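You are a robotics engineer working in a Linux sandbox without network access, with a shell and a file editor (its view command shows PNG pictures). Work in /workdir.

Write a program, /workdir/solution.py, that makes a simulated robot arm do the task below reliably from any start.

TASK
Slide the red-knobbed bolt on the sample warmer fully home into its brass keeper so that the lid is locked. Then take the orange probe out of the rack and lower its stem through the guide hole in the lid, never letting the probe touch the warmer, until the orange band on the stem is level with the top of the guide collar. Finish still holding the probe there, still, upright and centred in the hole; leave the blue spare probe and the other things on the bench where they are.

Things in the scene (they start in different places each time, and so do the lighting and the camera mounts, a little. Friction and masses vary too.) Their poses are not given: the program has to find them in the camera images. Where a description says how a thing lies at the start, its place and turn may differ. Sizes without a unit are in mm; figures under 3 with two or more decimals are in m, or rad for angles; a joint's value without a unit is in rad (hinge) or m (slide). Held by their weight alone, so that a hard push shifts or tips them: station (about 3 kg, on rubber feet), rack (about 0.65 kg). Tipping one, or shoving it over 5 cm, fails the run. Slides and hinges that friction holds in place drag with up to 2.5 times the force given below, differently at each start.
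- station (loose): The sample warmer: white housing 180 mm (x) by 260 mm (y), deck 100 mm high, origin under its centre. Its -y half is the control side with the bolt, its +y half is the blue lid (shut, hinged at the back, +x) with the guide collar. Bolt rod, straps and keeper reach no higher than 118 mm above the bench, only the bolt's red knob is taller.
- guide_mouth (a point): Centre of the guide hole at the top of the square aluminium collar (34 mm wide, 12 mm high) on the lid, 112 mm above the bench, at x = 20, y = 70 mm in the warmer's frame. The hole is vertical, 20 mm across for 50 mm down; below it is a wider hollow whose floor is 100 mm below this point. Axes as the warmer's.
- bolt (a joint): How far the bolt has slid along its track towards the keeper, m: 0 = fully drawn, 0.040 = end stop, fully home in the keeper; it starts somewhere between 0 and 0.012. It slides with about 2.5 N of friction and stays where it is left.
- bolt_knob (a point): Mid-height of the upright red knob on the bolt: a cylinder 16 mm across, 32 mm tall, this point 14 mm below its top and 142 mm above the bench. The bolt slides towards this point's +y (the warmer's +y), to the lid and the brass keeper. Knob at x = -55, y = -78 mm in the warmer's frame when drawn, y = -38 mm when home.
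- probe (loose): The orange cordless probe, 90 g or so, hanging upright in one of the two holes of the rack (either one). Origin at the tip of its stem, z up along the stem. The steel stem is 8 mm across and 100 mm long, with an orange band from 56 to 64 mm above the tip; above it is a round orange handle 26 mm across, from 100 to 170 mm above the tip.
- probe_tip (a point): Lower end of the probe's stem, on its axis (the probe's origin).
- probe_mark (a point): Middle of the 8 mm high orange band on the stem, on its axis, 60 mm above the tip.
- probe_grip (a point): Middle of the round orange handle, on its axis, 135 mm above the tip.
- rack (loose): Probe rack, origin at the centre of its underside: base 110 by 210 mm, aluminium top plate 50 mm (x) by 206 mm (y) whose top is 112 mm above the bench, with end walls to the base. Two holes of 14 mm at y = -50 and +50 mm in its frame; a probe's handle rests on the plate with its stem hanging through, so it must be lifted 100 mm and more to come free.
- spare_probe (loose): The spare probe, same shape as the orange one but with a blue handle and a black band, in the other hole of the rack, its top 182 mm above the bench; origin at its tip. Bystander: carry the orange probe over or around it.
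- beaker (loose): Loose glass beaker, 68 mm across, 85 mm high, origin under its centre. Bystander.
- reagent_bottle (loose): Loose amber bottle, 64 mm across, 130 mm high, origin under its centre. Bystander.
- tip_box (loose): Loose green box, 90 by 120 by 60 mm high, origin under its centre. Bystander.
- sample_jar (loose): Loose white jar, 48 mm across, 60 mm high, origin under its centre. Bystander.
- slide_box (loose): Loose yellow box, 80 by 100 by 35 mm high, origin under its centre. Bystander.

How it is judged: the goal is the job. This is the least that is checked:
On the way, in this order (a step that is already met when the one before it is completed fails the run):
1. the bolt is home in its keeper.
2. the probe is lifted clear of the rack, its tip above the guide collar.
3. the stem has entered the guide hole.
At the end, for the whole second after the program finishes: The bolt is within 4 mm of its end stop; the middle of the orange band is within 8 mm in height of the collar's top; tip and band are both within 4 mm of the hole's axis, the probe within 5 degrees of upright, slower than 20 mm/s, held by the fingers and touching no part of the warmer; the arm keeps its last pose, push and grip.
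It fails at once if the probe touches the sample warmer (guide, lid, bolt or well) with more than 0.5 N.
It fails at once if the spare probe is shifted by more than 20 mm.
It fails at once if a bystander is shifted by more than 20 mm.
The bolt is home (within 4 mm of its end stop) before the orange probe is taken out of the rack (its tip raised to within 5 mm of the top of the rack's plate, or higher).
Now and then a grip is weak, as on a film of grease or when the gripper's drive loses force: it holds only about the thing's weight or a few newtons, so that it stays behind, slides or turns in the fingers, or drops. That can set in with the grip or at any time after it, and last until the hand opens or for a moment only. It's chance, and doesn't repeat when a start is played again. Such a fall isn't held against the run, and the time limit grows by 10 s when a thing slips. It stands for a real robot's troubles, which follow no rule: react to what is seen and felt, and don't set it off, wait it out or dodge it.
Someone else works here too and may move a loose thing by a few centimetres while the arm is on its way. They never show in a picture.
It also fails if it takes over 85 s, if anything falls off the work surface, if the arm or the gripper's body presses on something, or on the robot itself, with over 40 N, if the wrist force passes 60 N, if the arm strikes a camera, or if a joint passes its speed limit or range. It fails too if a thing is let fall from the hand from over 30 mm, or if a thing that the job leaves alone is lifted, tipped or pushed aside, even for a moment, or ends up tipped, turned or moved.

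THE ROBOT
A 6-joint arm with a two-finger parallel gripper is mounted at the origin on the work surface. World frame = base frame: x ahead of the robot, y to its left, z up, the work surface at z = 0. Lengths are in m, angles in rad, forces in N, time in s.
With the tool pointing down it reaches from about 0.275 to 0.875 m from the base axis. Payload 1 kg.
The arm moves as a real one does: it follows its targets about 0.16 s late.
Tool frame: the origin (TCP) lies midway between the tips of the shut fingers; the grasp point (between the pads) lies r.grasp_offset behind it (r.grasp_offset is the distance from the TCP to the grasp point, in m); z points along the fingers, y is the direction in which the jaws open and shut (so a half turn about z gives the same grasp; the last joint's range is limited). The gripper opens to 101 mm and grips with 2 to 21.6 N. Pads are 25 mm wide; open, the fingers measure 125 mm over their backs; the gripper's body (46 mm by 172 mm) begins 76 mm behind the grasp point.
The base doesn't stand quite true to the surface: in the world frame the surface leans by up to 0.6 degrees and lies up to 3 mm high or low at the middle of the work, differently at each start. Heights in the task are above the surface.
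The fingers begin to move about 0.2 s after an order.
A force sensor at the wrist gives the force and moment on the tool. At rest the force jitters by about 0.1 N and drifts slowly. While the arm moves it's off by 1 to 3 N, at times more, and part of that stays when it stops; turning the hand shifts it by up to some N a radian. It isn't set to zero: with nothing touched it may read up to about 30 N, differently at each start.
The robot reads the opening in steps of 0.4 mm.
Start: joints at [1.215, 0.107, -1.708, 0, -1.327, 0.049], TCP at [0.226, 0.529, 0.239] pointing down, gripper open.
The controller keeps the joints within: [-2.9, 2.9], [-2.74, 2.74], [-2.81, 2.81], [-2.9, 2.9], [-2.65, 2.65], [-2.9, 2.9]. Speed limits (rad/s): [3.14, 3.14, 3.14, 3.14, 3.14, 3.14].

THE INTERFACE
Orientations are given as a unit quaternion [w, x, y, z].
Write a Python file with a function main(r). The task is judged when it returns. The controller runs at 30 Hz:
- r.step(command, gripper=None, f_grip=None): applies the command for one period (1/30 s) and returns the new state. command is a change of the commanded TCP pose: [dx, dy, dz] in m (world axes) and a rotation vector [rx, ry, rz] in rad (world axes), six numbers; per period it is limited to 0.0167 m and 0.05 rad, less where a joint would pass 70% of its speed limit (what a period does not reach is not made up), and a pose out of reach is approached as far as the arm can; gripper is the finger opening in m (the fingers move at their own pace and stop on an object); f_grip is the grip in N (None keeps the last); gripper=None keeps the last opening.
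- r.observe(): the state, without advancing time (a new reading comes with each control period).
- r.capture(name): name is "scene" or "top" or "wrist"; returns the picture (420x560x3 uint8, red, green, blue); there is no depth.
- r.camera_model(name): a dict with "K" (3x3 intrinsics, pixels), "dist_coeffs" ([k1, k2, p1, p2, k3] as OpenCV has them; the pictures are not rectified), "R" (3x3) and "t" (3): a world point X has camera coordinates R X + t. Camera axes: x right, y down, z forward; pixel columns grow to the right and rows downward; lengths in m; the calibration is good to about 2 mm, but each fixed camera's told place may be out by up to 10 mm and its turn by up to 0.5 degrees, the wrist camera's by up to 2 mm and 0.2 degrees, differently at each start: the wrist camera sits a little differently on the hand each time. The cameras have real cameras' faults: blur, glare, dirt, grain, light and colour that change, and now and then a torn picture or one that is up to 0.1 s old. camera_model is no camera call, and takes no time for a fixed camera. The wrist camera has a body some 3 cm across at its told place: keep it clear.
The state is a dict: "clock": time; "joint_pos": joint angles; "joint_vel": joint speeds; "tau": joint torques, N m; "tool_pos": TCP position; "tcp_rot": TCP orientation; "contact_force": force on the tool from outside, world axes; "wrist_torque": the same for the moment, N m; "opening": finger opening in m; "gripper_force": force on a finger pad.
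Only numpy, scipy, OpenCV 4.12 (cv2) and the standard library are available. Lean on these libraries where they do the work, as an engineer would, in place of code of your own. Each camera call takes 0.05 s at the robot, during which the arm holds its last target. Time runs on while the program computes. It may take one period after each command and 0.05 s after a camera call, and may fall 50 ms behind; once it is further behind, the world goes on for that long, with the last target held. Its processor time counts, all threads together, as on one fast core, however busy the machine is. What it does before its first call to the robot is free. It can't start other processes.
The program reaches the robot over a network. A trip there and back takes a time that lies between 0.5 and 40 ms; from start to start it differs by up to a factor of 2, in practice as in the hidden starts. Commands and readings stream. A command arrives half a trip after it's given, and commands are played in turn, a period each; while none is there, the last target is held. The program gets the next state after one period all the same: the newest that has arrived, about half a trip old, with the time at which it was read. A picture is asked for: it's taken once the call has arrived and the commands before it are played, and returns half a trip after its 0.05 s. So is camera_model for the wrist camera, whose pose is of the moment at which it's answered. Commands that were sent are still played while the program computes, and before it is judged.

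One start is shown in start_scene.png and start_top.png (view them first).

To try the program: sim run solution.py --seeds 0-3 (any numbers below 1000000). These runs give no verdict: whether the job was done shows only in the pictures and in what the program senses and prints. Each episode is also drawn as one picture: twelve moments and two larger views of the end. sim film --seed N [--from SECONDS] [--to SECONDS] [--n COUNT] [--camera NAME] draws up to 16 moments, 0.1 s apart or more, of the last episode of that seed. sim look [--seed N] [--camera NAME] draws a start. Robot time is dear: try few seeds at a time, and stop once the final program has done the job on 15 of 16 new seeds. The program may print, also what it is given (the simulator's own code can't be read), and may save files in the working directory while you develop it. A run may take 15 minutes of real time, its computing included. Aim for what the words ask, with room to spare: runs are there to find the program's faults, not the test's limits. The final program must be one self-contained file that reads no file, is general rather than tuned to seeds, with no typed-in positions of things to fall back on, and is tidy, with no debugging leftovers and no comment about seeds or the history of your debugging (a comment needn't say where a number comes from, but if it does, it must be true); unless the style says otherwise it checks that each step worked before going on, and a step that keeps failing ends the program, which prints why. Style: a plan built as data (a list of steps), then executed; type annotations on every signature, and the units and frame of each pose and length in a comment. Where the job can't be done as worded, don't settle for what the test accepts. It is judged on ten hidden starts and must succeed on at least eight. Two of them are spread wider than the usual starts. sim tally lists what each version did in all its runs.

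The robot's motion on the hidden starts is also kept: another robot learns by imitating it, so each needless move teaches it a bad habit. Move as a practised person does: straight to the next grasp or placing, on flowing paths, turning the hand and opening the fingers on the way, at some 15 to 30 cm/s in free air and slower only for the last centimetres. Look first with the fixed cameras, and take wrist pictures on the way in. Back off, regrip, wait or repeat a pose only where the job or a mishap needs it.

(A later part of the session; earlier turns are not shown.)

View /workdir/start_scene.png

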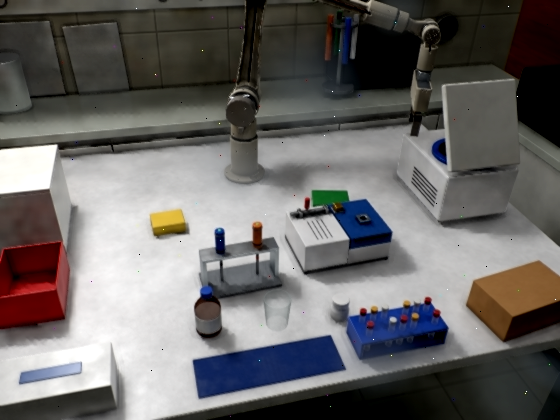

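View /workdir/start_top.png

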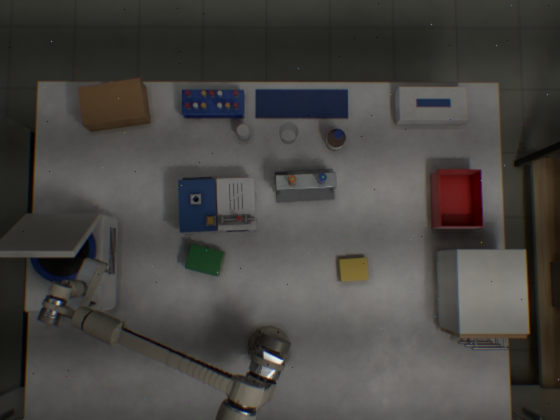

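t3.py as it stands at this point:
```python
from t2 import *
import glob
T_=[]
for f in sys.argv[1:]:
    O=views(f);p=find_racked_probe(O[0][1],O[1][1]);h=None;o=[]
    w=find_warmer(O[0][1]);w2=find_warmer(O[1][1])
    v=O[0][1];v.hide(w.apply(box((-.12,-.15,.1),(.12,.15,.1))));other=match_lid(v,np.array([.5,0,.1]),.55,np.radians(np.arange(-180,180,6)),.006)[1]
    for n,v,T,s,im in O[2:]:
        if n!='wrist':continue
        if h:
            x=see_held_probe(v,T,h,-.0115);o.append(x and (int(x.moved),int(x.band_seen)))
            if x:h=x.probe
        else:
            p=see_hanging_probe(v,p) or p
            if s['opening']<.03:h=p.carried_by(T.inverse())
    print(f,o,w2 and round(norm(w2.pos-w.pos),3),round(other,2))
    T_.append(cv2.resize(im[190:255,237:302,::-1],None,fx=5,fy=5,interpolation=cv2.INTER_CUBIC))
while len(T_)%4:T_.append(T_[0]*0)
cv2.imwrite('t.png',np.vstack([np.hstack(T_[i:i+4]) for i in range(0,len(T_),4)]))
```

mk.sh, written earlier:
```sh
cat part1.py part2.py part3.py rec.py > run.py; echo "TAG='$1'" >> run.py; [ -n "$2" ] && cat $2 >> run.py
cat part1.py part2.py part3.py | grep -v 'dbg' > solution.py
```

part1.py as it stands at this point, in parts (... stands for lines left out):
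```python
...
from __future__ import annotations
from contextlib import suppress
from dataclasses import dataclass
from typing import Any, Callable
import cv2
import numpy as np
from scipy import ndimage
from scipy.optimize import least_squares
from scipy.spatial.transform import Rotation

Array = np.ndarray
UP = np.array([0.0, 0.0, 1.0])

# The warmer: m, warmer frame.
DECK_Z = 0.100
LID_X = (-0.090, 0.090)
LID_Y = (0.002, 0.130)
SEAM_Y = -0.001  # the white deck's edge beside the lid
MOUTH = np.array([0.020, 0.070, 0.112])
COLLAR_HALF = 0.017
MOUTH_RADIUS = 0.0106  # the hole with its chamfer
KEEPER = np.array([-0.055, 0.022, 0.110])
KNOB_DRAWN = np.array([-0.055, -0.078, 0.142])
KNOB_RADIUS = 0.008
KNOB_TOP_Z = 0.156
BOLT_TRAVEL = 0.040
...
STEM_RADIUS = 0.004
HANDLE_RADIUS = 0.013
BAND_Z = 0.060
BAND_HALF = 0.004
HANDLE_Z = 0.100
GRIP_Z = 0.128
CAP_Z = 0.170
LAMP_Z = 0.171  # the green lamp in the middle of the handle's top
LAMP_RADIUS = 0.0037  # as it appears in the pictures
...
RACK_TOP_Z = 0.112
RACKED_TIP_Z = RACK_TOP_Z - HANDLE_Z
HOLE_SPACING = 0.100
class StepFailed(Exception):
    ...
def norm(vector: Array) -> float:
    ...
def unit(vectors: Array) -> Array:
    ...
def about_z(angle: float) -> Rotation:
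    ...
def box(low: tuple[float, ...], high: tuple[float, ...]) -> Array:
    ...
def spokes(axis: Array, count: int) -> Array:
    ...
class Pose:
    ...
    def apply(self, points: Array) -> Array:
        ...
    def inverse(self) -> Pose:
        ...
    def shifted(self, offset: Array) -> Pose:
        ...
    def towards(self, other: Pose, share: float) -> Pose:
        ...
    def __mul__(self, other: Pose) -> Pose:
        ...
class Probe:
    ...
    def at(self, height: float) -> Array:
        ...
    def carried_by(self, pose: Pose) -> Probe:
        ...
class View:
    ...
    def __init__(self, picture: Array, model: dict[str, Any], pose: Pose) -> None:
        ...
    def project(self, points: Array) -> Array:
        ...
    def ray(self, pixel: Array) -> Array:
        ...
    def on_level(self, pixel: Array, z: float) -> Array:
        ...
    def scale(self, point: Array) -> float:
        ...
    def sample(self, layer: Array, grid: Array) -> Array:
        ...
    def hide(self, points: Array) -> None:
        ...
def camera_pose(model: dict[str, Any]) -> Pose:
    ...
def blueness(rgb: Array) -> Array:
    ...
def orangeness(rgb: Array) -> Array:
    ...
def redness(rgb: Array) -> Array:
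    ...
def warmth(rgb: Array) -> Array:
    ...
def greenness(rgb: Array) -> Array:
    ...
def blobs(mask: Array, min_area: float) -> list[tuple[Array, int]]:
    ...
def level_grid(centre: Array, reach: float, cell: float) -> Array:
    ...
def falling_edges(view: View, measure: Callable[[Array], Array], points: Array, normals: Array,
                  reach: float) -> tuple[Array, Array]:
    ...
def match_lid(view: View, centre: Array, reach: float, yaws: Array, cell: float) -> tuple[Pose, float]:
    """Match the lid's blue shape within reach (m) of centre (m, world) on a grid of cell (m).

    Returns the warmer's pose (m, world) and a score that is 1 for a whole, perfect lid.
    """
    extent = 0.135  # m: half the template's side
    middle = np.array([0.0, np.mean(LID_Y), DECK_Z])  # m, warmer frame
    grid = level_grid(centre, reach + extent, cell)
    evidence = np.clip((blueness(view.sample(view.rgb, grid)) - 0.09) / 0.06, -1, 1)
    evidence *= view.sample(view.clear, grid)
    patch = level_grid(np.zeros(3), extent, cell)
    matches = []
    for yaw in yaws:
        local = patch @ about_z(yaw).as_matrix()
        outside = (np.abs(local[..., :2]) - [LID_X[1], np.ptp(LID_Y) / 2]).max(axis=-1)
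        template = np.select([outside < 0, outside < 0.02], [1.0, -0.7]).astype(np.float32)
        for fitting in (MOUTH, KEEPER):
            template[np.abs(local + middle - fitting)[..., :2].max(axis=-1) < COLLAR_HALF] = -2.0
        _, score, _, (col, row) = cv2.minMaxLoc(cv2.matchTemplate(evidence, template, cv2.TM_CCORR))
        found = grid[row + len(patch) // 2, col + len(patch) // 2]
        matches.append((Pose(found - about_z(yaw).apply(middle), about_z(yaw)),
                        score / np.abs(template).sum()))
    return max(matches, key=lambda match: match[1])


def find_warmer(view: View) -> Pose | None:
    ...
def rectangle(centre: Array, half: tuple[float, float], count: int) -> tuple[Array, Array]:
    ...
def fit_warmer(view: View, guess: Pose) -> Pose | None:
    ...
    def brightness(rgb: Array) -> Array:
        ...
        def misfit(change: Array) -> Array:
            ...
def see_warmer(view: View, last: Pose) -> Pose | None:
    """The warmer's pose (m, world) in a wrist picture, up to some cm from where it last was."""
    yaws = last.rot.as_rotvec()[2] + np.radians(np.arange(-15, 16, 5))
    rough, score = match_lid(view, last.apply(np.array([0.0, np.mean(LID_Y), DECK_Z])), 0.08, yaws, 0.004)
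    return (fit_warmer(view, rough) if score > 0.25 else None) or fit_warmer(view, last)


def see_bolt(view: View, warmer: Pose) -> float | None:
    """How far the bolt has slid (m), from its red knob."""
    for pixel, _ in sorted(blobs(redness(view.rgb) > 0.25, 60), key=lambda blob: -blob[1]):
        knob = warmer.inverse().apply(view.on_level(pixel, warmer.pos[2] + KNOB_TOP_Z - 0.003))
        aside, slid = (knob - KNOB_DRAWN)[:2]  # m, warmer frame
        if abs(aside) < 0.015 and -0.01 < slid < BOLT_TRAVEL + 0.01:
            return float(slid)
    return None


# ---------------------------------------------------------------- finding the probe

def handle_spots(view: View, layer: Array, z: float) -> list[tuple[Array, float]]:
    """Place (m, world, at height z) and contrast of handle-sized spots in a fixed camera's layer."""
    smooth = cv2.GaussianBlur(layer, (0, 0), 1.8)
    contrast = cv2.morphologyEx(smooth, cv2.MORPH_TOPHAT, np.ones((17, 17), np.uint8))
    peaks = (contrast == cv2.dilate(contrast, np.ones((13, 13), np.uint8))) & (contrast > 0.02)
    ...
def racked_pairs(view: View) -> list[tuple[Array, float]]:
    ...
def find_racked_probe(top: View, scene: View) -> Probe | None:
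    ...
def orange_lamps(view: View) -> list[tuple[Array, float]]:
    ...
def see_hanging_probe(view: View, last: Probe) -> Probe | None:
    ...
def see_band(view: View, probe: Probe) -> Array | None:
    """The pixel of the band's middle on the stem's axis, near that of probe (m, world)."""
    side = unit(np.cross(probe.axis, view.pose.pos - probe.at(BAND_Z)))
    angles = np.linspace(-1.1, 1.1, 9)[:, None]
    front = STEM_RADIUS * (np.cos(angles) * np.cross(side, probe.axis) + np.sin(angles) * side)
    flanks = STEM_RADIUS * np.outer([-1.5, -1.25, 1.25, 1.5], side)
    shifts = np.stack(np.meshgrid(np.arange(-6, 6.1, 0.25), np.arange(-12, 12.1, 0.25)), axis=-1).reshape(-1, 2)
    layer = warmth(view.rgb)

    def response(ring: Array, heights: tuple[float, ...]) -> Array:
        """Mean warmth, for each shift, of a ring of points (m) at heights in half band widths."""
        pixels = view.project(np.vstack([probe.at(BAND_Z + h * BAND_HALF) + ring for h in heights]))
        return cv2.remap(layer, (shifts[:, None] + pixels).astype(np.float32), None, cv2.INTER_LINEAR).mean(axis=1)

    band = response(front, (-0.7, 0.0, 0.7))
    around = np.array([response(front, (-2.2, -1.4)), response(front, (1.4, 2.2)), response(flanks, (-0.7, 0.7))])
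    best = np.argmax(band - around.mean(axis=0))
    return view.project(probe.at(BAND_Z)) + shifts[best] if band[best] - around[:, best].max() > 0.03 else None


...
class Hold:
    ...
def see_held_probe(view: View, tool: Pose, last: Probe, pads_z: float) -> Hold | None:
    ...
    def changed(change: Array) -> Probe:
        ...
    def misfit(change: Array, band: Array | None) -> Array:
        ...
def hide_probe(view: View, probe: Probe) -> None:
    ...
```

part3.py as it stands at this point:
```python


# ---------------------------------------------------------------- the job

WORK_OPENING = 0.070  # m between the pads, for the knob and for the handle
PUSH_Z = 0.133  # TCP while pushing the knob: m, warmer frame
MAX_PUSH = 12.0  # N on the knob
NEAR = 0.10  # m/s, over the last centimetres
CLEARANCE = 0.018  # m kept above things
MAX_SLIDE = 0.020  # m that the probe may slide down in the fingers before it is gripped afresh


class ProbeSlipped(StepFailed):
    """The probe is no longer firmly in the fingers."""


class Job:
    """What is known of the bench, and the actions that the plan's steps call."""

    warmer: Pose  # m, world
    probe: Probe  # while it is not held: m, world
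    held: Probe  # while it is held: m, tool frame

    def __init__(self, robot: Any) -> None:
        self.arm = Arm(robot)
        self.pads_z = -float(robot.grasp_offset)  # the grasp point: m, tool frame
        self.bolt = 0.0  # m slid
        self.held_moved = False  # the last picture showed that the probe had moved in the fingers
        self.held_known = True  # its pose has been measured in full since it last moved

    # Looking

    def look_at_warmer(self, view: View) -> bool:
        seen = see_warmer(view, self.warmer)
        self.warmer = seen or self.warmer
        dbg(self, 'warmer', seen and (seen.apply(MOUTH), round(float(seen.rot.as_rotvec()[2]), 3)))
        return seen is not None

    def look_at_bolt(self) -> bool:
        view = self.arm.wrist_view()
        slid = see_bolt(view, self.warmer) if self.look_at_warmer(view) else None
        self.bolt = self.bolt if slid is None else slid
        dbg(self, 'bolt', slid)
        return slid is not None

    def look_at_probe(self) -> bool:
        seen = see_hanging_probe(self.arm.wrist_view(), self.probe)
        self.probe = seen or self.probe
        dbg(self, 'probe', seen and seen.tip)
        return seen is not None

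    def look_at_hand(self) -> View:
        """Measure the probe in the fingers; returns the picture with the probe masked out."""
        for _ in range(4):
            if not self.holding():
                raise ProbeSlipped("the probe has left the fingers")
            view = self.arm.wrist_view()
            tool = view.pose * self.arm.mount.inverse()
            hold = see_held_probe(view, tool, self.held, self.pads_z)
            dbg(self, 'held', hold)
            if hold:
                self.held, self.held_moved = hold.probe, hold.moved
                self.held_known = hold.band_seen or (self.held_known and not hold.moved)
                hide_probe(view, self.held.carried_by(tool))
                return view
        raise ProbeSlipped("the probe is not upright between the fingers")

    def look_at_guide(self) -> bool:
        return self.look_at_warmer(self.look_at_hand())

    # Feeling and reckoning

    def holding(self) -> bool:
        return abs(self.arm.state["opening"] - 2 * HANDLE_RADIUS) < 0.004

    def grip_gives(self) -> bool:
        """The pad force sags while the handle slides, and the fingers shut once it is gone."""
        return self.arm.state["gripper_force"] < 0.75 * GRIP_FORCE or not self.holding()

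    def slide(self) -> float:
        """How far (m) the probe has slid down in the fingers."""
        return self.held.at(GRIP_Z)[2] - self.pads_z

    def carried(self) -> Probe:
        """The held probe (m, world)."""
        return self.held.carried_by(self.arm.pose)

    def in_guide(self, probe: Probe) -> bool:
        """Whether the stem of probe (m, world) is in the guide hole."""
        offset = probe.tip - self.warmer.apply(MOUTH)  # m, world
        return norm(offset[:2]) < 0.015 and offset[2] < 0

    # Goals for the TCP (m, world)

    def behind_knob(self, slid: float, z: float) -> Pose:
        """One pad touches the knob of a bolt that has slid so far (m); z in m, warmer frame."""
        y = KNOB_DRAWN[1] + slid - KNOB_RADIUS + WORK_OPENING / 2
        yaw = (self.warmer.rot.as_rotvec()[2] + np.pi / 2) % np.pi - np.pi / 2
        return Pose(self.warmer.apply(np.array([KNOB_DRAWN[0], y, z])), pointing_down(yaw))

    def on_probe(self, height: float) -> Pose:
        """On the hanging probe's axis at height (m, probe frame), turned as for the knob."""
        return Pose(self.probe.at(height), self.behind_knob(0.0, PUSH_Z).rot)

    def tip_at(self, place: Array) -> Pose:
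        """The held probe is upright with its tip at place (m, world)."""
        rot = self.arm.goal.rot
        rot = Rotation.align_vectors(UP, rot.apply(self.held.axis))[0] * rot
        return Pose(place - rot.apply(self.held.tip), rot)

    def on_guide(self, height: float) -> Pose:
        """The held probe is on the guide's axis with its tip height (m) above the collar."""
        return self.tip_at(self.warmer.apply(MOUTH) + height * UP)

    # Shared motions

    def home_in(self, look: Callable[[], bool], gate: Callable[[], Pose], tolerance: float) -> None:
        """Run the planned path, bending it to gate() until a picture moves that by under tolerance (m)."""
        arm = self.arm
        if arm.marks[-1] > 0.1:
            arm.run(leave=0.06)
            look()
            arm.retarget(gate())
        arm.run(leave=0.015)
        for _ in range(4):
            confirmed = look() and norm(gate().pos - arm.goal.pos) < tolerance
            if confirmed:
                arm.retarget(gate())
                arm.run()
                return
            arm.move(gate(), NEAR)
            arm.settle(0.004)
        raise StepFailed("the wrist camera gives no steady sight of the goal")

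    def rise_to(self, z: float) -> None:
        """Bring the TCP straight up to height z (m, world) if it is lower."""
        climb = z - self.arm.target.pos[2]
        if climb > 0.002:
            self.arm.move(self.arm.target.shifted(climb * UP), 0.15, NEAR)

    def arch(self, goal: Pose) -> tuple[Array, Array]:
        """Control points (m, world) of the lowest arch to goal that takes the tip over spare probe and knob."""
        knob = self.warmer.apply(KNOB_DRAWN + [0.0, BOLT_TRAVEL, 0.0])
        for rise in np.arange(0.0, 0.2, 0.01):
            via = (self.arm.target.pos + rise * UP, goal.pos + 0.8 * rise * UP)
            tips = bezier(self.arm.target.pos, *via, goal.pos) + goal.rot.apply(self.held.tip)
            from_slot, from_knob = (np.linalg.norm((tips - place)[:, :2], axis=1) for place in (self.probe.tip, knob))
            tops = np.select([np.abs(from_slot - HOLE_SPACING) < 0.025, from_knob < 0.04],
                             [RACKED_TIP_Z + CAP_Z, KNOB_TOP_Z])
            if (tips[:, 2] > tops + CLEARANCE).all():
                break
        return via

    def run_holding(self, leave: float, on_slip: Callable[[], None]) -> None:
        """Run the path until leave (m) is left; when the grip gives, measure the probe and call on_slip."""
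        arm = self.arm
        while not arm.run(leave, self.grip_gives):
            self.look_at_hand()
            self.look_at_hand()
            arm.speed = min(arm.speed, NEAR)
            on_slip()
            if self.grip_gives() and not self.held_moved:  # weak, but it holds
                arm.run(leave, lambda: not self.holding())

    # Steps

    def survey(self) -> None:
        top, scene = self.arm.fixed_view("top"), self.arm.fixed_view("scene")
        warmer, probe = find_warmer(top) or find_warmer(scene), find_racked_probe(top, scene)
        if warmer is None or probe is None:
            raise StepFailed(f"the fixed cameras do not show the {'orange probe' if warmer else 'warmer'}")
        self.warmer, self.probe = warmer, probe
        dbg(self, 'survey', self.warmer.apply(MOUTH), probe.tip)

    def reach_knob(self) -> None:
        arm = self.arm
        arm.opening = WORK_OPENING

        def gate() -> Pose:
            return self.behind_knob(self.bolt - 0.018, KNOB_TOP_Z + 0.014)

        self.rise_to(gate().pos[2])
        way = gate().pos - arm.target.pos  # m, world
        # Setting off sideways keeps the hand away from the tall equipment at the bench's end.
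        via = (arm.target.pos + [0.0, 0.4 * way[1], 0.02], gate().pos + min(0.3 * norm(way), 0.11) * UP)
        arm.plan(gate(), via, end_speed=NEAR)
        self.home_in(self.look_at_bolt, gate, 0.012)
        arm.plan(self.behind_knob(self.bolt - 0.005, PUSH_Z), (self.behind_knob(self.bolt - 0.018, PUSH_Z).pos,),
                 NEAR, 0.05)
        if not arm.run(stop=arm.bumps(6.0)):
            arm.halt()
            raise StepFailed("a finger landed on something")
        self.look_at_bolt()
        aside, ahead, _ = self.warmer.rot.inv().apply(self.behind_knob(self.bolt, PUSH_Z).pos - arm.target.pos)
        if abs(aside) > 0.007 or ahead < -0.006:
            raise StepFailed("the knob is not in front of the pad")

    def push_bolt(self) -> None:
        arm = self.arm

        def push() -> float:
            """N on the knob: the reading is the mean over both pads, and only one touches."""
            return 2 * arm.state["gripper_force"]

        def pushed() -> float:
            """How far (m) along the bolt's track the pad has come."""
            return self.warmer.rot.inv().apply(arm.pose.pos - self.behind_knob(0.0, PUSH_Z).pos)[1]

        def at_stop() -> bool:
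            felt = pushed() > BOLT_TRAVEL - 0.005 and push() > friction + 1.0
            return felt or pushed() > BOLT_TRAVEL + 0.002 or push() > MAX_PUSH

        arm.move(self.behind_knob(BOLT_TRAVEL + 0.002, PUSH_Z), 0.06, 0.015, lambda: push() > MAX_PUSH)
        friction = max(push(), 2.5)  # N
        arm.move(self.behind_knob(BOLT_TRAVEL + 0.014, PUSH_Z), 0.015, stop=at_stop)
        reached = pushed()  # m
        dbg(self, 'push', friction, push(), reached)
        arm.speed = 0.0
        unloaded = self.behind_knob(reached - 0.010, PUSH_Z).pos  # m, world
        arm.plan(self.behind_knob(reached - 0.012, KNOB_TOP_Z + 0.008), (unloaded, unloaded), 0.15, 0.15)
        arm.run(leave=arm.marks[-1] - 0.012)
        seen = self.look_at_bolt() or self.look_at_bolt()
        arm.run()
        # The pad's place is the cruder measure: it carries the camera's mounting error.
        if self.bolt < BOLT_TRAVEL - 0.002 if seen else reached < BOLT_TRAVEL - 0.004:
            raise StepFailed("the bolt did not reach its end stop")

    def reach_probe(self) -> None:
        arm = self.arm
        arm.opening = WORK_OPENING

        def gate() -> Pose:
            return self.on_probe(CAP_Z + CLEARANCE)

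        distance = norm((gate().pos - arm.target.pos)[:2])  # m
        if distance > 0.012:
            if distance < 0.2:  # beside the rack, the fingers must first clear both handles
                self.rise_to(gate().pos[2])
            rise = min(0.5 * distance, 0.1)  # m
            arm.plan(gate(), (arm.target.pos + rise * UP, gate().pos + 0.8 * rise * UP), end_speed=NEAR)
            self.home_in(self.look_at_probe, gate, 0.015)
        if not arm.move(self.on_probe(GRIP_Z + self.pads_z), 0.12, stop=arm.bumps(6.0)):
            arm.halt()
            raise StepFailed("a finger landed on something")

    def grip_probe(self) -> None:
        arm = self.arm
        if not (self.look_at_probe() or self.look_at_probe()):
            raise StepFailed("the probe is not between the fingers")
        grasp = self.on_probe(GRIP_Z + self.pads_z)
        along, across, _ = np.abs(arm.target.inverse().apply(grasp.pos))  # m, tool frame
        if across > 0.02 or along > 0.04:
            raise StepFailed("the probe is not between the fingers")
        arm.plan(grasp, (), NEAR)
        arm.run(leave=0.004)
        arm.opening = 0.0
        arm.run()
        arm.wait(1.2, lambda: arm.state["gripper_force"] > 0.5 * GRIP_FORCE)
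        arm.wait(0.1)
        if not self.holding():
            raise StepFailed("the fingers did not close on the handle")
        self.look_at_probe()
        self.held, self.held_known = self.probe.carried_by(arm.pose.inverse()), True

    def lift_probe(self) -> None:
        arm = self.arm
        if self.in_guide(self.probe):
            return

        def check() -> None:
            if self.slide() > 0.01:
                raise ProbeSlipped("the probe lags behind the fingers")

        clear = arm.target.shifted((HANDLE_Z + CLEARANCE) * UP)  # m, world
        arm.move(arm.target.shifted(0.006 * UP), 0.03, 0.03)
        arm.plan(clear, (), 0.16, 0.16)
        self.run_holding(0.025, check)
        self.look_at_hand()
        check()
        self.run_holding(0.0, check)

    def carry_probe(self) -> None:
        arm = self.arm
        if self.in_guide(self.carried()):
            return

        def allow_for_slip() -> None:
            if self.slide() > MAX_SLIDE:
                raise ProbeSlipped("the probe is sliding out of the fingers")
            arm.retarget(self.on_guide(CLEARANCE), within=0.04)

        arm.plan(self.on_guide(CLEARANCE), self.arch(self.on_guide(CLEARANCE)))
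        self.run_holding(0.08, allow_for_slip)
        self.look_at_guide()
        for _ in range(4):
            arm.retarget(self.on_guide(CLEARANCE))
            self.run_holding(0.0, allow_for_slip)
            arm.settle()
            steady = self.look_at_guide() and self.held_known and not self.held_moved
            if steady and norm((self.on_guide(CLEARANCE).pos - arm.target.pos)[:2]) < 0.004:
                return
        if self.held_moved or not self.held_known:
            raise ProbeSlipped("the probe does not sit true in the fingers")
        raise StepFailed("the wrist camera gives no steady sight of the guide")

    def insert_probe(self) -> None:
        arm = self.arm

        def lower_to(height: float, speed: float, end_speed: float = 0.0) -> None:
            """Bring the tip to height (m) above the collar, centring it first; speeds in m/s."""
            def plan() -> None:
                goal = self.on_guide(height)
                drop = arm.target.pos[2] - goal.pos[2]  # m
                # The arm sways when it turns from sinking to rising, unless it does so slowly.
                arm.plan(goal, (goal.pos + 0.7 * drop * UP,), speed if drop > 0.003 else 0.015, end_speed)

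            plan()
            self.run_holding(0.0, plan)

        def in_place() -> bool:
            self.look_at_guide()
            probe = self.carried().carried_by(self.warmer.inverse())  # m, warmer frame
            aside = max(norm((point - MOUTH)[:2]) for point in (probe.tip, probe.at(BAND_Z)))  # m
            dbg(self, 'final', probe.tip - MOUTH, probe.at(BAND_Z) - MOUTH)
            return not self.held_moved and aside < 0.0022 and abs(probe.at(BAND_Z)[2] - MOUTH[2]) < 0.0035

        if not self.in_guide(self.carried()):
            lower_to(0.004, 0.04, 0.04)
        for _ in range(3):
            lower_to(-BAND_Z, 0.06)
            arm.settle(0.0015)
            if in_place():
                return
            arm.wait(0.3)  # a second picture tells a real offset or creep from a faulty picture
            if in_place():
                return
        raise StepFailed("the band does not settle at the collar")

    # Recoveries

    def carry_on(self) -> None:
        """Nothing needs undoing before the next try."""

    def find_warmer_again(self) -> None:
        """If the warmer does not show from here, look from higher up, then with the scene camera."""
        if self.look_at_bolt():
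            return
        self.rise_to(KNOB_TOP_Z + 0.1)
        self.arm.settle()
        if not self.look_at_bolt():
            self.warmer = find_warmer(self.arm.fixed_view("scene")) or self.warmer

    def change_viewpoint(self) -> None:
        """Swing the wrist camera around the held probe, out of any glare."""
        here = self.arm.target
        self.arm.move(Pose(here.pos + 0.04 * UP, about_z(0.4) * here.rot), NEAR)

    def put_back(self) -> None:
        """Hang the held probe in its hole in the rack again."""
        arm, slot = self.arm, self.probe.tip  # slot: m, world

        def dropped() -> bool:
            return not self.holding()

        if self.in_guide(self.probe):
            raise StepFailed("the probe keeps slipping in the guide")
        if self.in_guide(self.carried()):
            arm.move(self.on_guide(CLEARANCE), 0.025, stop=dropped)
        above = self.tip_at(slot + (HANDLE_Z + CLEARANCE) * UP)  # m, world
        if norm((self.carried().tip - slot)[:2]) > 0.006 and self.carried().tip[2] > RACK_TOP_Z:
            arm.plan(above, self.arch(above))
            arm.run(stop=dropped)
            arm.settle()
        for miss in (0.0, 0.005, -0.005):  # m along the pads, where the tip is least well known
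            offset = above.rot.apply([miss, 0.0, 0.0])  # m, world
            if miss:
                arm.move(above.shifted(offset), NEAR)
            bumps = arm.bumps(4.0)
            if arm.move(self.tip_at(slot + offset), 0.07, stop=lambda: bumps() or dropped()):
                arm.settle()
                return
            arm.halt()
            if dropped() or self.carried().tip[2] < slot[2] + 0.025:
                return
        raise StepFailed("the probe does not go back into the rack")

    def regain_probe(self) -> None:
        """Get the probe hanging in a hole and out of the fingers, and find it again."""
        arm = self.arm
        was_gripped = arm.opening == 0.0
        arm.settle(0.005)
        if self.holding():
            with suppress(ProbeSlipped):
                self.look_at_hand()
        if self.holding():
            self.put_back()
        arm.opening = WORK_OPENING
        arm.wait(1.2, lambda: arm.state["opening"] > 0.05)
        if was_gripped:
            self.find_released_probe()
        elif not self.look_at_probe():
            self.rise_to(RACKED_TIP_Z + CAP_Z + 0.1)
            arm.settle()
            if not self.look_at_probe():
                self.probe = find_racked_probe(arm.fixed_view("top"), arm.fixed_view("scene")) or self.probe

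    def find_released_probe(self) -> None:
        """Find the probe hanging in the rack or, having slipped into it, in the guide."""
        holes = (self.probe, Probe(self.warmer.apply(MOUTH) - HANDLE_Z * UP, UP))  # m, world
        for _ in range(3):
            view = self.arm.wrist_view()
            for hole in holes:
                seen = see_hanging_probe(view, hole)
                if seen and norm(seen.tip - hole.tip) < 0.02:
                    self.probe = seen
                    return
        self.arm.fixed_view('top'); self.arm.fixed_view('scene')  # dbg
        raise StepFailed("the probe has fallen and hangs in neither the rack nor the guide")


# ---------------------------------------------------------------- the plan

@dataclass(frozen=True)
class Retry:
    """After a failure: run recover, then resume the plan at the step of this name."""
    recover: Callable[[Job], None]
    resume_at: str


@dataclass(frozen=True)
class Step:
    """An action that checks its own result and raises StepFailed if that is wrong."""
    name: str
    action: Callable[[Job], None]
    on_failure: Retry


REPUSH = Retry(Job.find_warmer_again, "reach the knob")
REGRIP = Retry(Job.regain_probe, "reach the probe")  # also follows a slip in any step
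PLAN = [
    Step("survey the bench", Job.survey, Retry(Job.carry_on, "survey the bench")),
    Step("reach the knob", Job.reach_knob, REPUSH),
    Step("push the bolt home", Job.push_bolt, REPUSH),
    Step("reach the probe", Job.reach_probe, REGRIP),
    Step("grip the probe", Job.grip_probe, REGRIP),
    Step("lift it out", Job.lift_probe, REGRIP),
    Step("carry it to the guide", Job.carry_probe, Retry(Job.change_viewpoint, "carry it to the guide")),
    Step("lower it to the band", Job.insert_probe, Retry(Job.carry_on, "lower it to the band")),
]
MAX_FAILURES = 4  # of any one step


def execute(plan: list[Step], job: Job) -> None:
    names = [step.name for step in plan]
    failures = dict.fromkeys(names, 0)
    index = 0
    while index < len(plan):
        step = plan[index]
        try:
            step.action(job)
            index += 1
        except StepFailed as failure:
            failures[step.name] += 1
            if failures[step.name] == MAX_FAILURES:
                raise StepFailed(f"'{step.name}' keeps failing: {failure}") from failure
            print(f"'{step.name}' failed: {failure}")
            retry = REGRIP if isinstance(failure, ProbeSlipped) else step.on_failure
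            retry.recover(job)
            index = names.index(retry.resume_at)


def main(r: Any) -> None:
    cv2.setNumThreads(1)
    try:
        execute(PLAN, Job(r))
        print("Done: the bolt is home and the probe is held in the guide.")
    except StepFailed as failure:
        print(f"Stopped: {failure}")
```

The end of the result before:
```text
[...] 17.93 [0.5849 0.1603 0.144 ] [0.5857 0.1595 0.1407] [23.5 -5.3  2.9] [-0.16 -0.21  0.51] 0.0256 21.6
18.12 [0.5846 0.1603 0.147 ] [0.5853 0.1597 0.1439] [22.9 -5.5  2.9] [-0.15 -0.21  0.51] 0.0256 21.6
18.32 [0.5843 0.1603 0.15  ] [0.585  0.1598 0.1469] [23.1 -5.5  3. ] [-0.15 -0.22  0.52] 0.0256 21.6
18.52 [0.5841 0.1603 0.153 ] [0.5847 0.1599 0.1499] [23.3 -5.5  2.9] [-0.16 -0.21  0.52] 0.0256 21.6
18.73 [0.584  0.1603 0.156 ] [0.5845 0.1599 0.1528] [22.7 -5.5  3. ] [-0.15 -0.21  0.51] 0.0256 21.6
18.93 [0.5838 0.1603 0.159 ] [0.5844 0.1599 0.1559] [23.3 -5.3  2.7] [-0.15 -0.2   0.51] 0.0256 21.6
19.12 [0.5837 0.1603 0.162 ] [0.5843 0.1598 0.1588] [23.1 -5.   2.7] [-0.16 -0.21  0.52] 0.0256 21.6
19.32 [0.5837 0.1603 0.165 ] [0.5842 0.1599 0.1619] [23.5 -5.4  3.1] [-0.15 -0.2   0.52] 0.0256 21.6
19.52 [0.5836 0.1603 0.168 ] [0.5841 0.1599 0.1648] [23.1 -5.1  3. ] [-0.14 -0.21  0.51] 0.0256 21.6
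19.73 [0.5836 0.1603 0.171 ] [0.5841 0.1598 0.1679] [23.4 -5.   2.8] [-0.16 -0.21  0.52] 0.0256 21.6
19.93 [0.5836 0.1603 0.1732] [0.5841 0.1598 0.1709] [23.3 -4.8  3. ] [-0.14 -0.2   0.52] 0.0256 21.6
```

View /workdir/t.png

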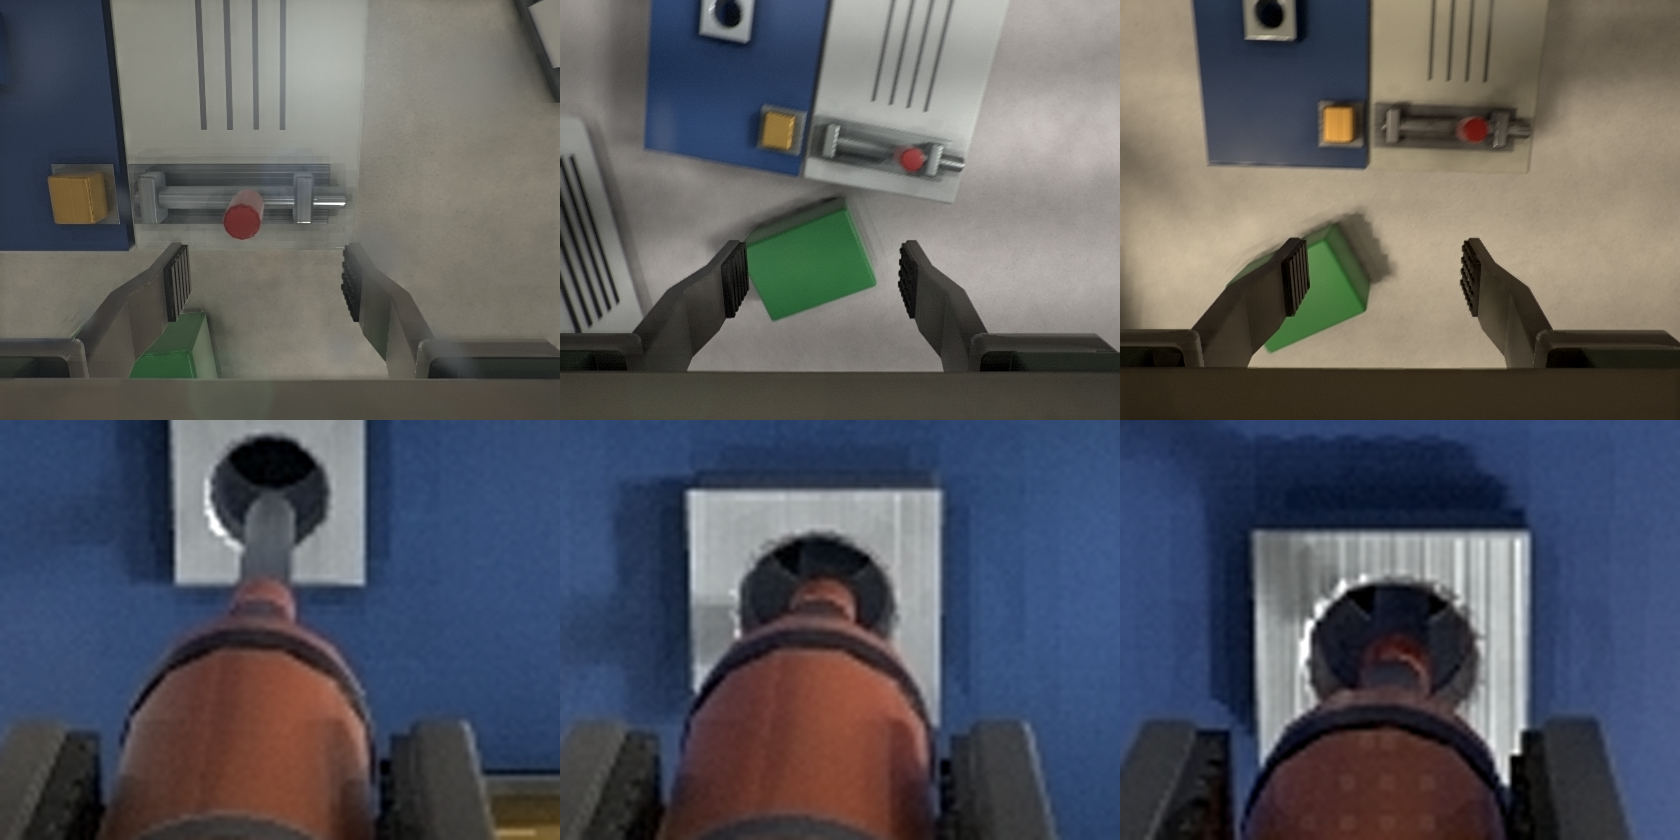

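```bash
cd /workdir; python3 - <<'E'
def rep(s,a,b):
    assert a in s,a
    return s.replace(a,b)
def cut(s,a,b,new):
    i=s.index(a);j=s.index(b,i);return s[:i]+new+s[j:]
s=open('part1.py').read()
s=cut(s,"def see_bolt","# ---------------------------------------------------------------- finding the probe",'''def see_knob(view: View, warmer: Pose) -> Array | None:
    """The red knob's offset from its drawn place (m, warmer frame), if it shows within 8 cm of there."""
    largest = (5 * KNOB_RADIUS * view.scale(warmer.apply(KNOB_DRAWN))) ** 2  # pixels
    for pixel, area in sorted(blobs(redness(view.rgb) > 0.25, 60), key=lambda blob: -blob[1]):
        knob = warmer.inverse().apply(view.on_level(pixel, warmer.pos[2] + KNOB_TOP_Z - 0.003))
        offset = (knob - KNOB_DRAWN) * [1, 1, 0]
        if area < largest and norm(offset) < 0.08:
            return offset
    return None


''')
s=rep(s,"response(front, (1.4, 2.2))","response(front[2:-2], (1.5, 1.9))")
s=rep(s,"    around = np.array([response(front, (-2.2, -1.4)), ","    around = np.array([response(front, (-2.2, -1.4)),\n                       ")
s=rep(s,"(1.5, 1.9)), response","(1.5, 1.9)),\n                       response")
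open('part1.py','w').write(s)
s=open('part3.py').read()
s=rep(s,"self.bolt = 0.0  # m slid","self.bolt = 0.0  # m slid; taken as drawn until it is seen")
s=cut(s,"    def look_at_bolt","    def look_at_probe",'''    def look_at_bolt(self) -> bool:
        """Measure warmer and bolt; where only the knob shows, follow that and return False."""
        view = self.arm.wrist_view()
        fitted = self.look_at_warmer(view)
        knob = see_knob(view, self.warmer)  # m, warmer frame
        dbg(self, 'bolt', knob)
        if knob is None or (fitted and abs(knob[0]) > 0.015):
            return False
        if fitted:
            self.bolt = float(knob[1])
        else:
            self.warmer = self.warmer.shifted(self.warmer.rot.apply(knob - [0.0, self.bolt, 0.0]))
        return fitted

''')
s=cut(s,"    def home_in","        arm.run(leave=0.015)",'''    def home_in(self, look: Callable[[], bool], gate: Callable[[], Pose], first_look: float) -> None:
        """Run the planned path, bending it to gate() (m, world) until a picture confirms that.

        The first picture is taken when first_look (m) of the path is left.
        """
        arm = self.arm
        if arm.marks[-1] > first_look + 0.02:
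            arm.run(leave=first_look)
            look()
            arm.retarget(gate())
''')
s=rep(s,"arm.goal.pos) < tolerance","arm.goal.pos) < 0.014")
s=rep(s,"self.look_at_bolt, gate, 0.012","self.look_at_bolt, gate, 0.07");s=rep(s,"self.look_at_probe, gate, 0.015","self.look_at_probe, gate, 0.11")
s=cut(s,"        def at_stop()","        arm.move(self.behind_knob(BOLT_TRAVEL + 0.002",'''        def stop_felt() -> bool:
            return pushed() > BOLT_TRAVEL - 0.005 and push() > friction + 1.0

        def far_enough() -> bool:
            return stop_felt() or pushed() > BOLT_TRAVEL + 0.002 or push() > MAX_PUSH

''')
s=rep(s,"stop=at_stop)\n        reached = pushed()  # m\n","stop=far_enough)\n        felt, reached = stop_felt(), pushed()  # reached: m along the track\n        if push() > 0.5:\n            self.bolt = reached\n")
s=cut(s,"        # The pad's place is","            raise StepFailed(\"the bolt did","        if not (self.bolt > BOLT_TRAVEL - 0.002 if seen else felt):\n")
s=cut(s,'''        arm.wait(1.2, lambda: arm.state["gripper_force"]''',"    def lift_probe",'''        arm.wait(1.2, self.holding)
        arm.wait(0.1)
        self.look_at_probe()
        self.held, self.held_known = self.probe.carried_by(arm.pose.inverse()), True
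        if not self.holding():
            raise StepFailed("the fingers did not close on the handle")

''')
s=rep(s,'''                raise ProbeSlipped("the probe lags behind the fingers")
''','''                raise ProbeSlipped("the probe lags behind the fingers")
            if self.grip_gives():
                raise ProbeSlipped("the grip is weak")
''')
s=cut(s,"        if was_gripped:","# ---------------------------------------------------------------- the plan",'''        if self.look_in_holes() if was_gripped else self.look_at_probe():
            return
        overlook = self.on_probe(CAP_Z + 0.1)  # m, world
        self.rise_to(overlook.pos[2])
        arm.move(overlook, FAST)
        arm.settle()
        if was_gripped and not self.look_in_holes():
            raise StepFailed("the probe has fallen and hangs in neither the rack nor the guide")
        if not was_gripped and not self.look_at_probe():
            self.probe = find_racked_probe(arm.fixed_view("top"), arm.fixed_view("scene")) or self.probe


''')
s=rep(s,"    def look_at_hand",'''    def look_in_holes(self) -> bool:
        """Look for the probe hanging where it was gripped or, having slipped into it, in the guide."""
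        holes = (self.probe, Probe(self.warmer.apply(MOUTH) - HANDLE_Z * UP, UP))  # m, world
        for _ in range(2):
            view = self.arm.wrist_view()
            for hole in holes:
                seen = see_hanging_probe(view, hole)
                if seen and norm(seen.tip - hole.tip) < 0.04:
                    self.probe = seen
                    return True
        return False

    def look_at_hand''')
for a,b in [("grasp = self.on_probe(GRIP_Z + self.pads_z)","m, world"),("climb = z - self.arm.target.pos[2]","m"),("knob = self.warmer.apply(KNOB_DRAWN + [0.0, BOLT_TRAVEL, 0.0])","m, world"),("for rise in np.arange(0.0, 0.2, 0.01):","m"),("+ goal.rot.apply(self.held.tip)","m, world"),("- KNOB_RADIUS + WORK_OPENING / 2","m, warmer frame"),("goal = self.on_guide(height)","m, world")]:
    s=rep(s,a+"\n",a+"  # "+b+"\n")
s=rep(s,'''        aside, ahead, _ = self.warmer.rot.inv().apply(self.behind_knob(self.bolt, PUSH_Z).pos - arm.target.pos)
''','''        touch = self.behind_knob(self.bolt, PUSH_Z)  # m, world
        aside, ahead, _ = self.warmer.rot.inv().apply(touch.pos - arm.target.pos)  # m, warmer axes
''')
open('part3.py','w').write(s)
E
sh mk.sh e; python3 t3.py d/[bc]_* d/i3* | cut -c1-70;  sim run run.py --seeds 18,22-26 | sed 's/array//g' > e.log; grep -E "^seed.*(ran|fail|stop)|peaks|final|failed|Done|Stopped|rror|None|bolt \[|push|moved=True" e.log
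```

```text
d/b_0971.pkl [(0, 1), (0, 1), (0, 1), (0, 1)] 0.019 0.52
d/b_4205.pkl [(0, 1), (0, 1), (0, 1), (0, 1)] 0.025 0.53
d/b_4860.pkl [(0, 1), (0, 1), (0, 1), (0, 1)] 0.022 0.52
d/b_7284.pkl [(0, 1), (0, 1), (0, 1), (0, 0)] 0.008 0.53
d/b_8117.pkl [(0, 1), (0, 1), (0, 1), (0, 1)] 0.027 0.52
d/b_8568.pkl [(0, 1), (0, 1), (0, 1), (0, 1)] 0.008 0.53
d/c_0526.pkl [(0, 1), (0, 1), (0, 1), (0, 1)] 0.008 0.52
d/c_2448.pkl [(0, 1), (0, 1), (0, 1), (0, 1), (0, 1)] 0.013 0.47
d/c_5102.pkl [(0, 1), (0, 1), (0, 1), (0, 1)] 0.008 0.53
d/c_5463.pkl [(0, 1), (0, 1), (1, 1), (0, 1), (0, 1)] 0.019 0.52
d/c_5514.pkl [(0, 1), (1, 1), (0, 1), (0, 1)] 0.031 0.52
d/c_5897.pkl [(0, 1), (0, 1), (0, 1), (0, 1)] 0.006 0.52
d/c_8063.pkl [(0, 1), (0, 1), (0, 1), (0, 1)] 0.013 0.53
d/c_8174.pkl [(0, 1), (0, 1), (0, 1), (0, 1)] 0.019 0.53
d/c_8431.pkl [(0, 1), (0, 1), (0, 1), (0, 1)] 0.035 0.53
d/c_8831.pkl [(0, 1), (0, 1), (0, 1), (0, 1)] 0.019 0.52
d/i3_8218.pkl [(1, 1), (0, 1), (0, 0), (0, 0), (0, 0)] 0.031 0.52
seed 18: ran (17.08 s, 0.24 s of it while the program computed)
  peaks (forces smoothed over 0.04 s; joint_speed as a share of its limit): {'wrist_N': 7.73, 'joint_speed': 0.28}; upsets: ['station was moved 35 mm at 2.4 s']
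    2.08 bolt [-0.0028  0.0078  0.    ]
    2.42 bolt [-0.002   0.0073  0.    ]
    3.07 warmer None
    3.07 bolt [0.024  0.0317 0.    ]
    'reach the knob' failed: the knob is not in front of the pad
    3.14 warmer None
    3.14 bolt [0.0002 0.0067 0.    ]
    4.28 bolt None
    4.87 bolt None
    5.18 bolt [-0.0006  0.0074  0.    ]
    5.83 bolt [-0.0005  0.0074  0.    ]
    6.67 push 4.4891 5.5435 0.0383
    6.95 bolt [0.0001 0.041  0.    ]
    15.69 final [-0.0008 -0.0004 -0.0599] [-0.0007 -0.0004  0.0001]
    Done: the bolt is home and the probe is held in the guide.
seed 22: ran (14.27 s, 0.18 s of it while the program computed)
  peaks (forces smoothed over 0.04 s; joint_speed as a share of its limit): {'wrist_N': 8.71, 'joint_speed': 0.2}
    2.52 bolt [-0.0002  0.0014  0.    ]
    2.87 bolt [0.0014 0.0009 0.    ]
    3.52 bolt [0.0043 0.0016 0.    ]
    4.42 push 4.5748 7.2446 0.0391
    4.70 bolt [0.0041 0.0401 0.    ]
    12.89 final [-0.0014 -0.0001 -0.0601] [-0.0013 -0.0001 -0.0001]
    Done: the bolt is home and the probe is held in the guide.
seed 23: ran (14.94 s, 0.18 s of it while the program computed)
  peaks (forces smoothed over 0.04 s; joint_speed as a share of its limit): {'wrist_N': 7.94, 'joint_speed': 0.25}; upsets: ['station was moved 27 mm at 2.2 s']
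    2.39 warmer None
    2.39 bolt [0.0146 0.0352 0.    ]
    2.83 bolt [0.0008 0.0079 0.    ]
    3.51 bolt [0.0032 0.0083 0.    ]
    4.38 push 4.6595 5.6795 0.0392
    4.65 bolt [0.003  0.0401 0.    ]
    13.18 final [-0.0025 -0.0013 -0.0606] [-0.0023 -0.001  -0.0006]
    13.56 final [-0.0012 -0.0008 -0.0583] [-0.0011 -0.0006  0.0017]
    Done: the bolt is home and the probe is held in the guide.
seed 24: ran (15.12 s, 0.17 s of it while the program computed)
  peaks (forces smoothed over 0.04 s; joint_speed as a share of its limit): {'wrist_N': 10.2, 'joint_speed': 0.23}; upsets: ['station was moved 35 mm at 2.3 s']
    2.50 bolt [0.0011 0.0064 0.    ]
    2.92 bolt [0.0022 0.0047 0.    ]
    3.62 bolt [0.0043 0.0043 0.    ]
    4.42 push 3.028 6.5449 0.0361
    4.72 bolt [0.0031 0.0384 0.    ]
    13.74 final [-0.0006 -0.0002 -0.0596] [-0.0006 -0.0001  0.0004]
    Done: the bolt is home and the probe is held in the guide.
seed 25: ran (15.23 s, 0.15 s of it while the program computed)
  peaks (forces smoothed over 0.04 s; joint_speed as a share of its limit): {'wrist_N': 8.42, 'joint_speed': 0.22}
    2.82 bolt [0.0005 0.0096 0.    ]
    3.22 bolt [0.002  0.0093 0.    ]
    3.91 bolt [0.0041 0.01   0.    ]
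    4.67 push 4.2198 6.2304 0.038
    4.97 bolt [0.0054 0.0412 0.    ]
    13.86 final [-0.0003  0.0001 -0.0593] [-0.0002  0.0002  0.0007]
    Done: the bolt is home and the probe is held in the guide.
seed 26: ran (15.37 s, 0.17 s of it while the program computed)
  peaks (forces smoothed over 0.04 s; joint_speed as a share of its limit): {'wrist_N': 7.63, 'joint_speed': 0.19}
    2.42 bolt [-0.0006  0.0087  0.    ]
    2.81 bolt [0.0002 0.0096 0.    ]
    3.46 bolt [0.0004 0.0101 0.    ]
    4.22 push 4.1001 6.4051 0.0384
    4.52 bolt [0.0004 0.0392 0.    ]
    14.00 final [-0.0012 -0.0003 -0.0585] [-0.0009 -0.0002  0.0015]
    Done: the bolt is home and the probe is held in the guide.
```

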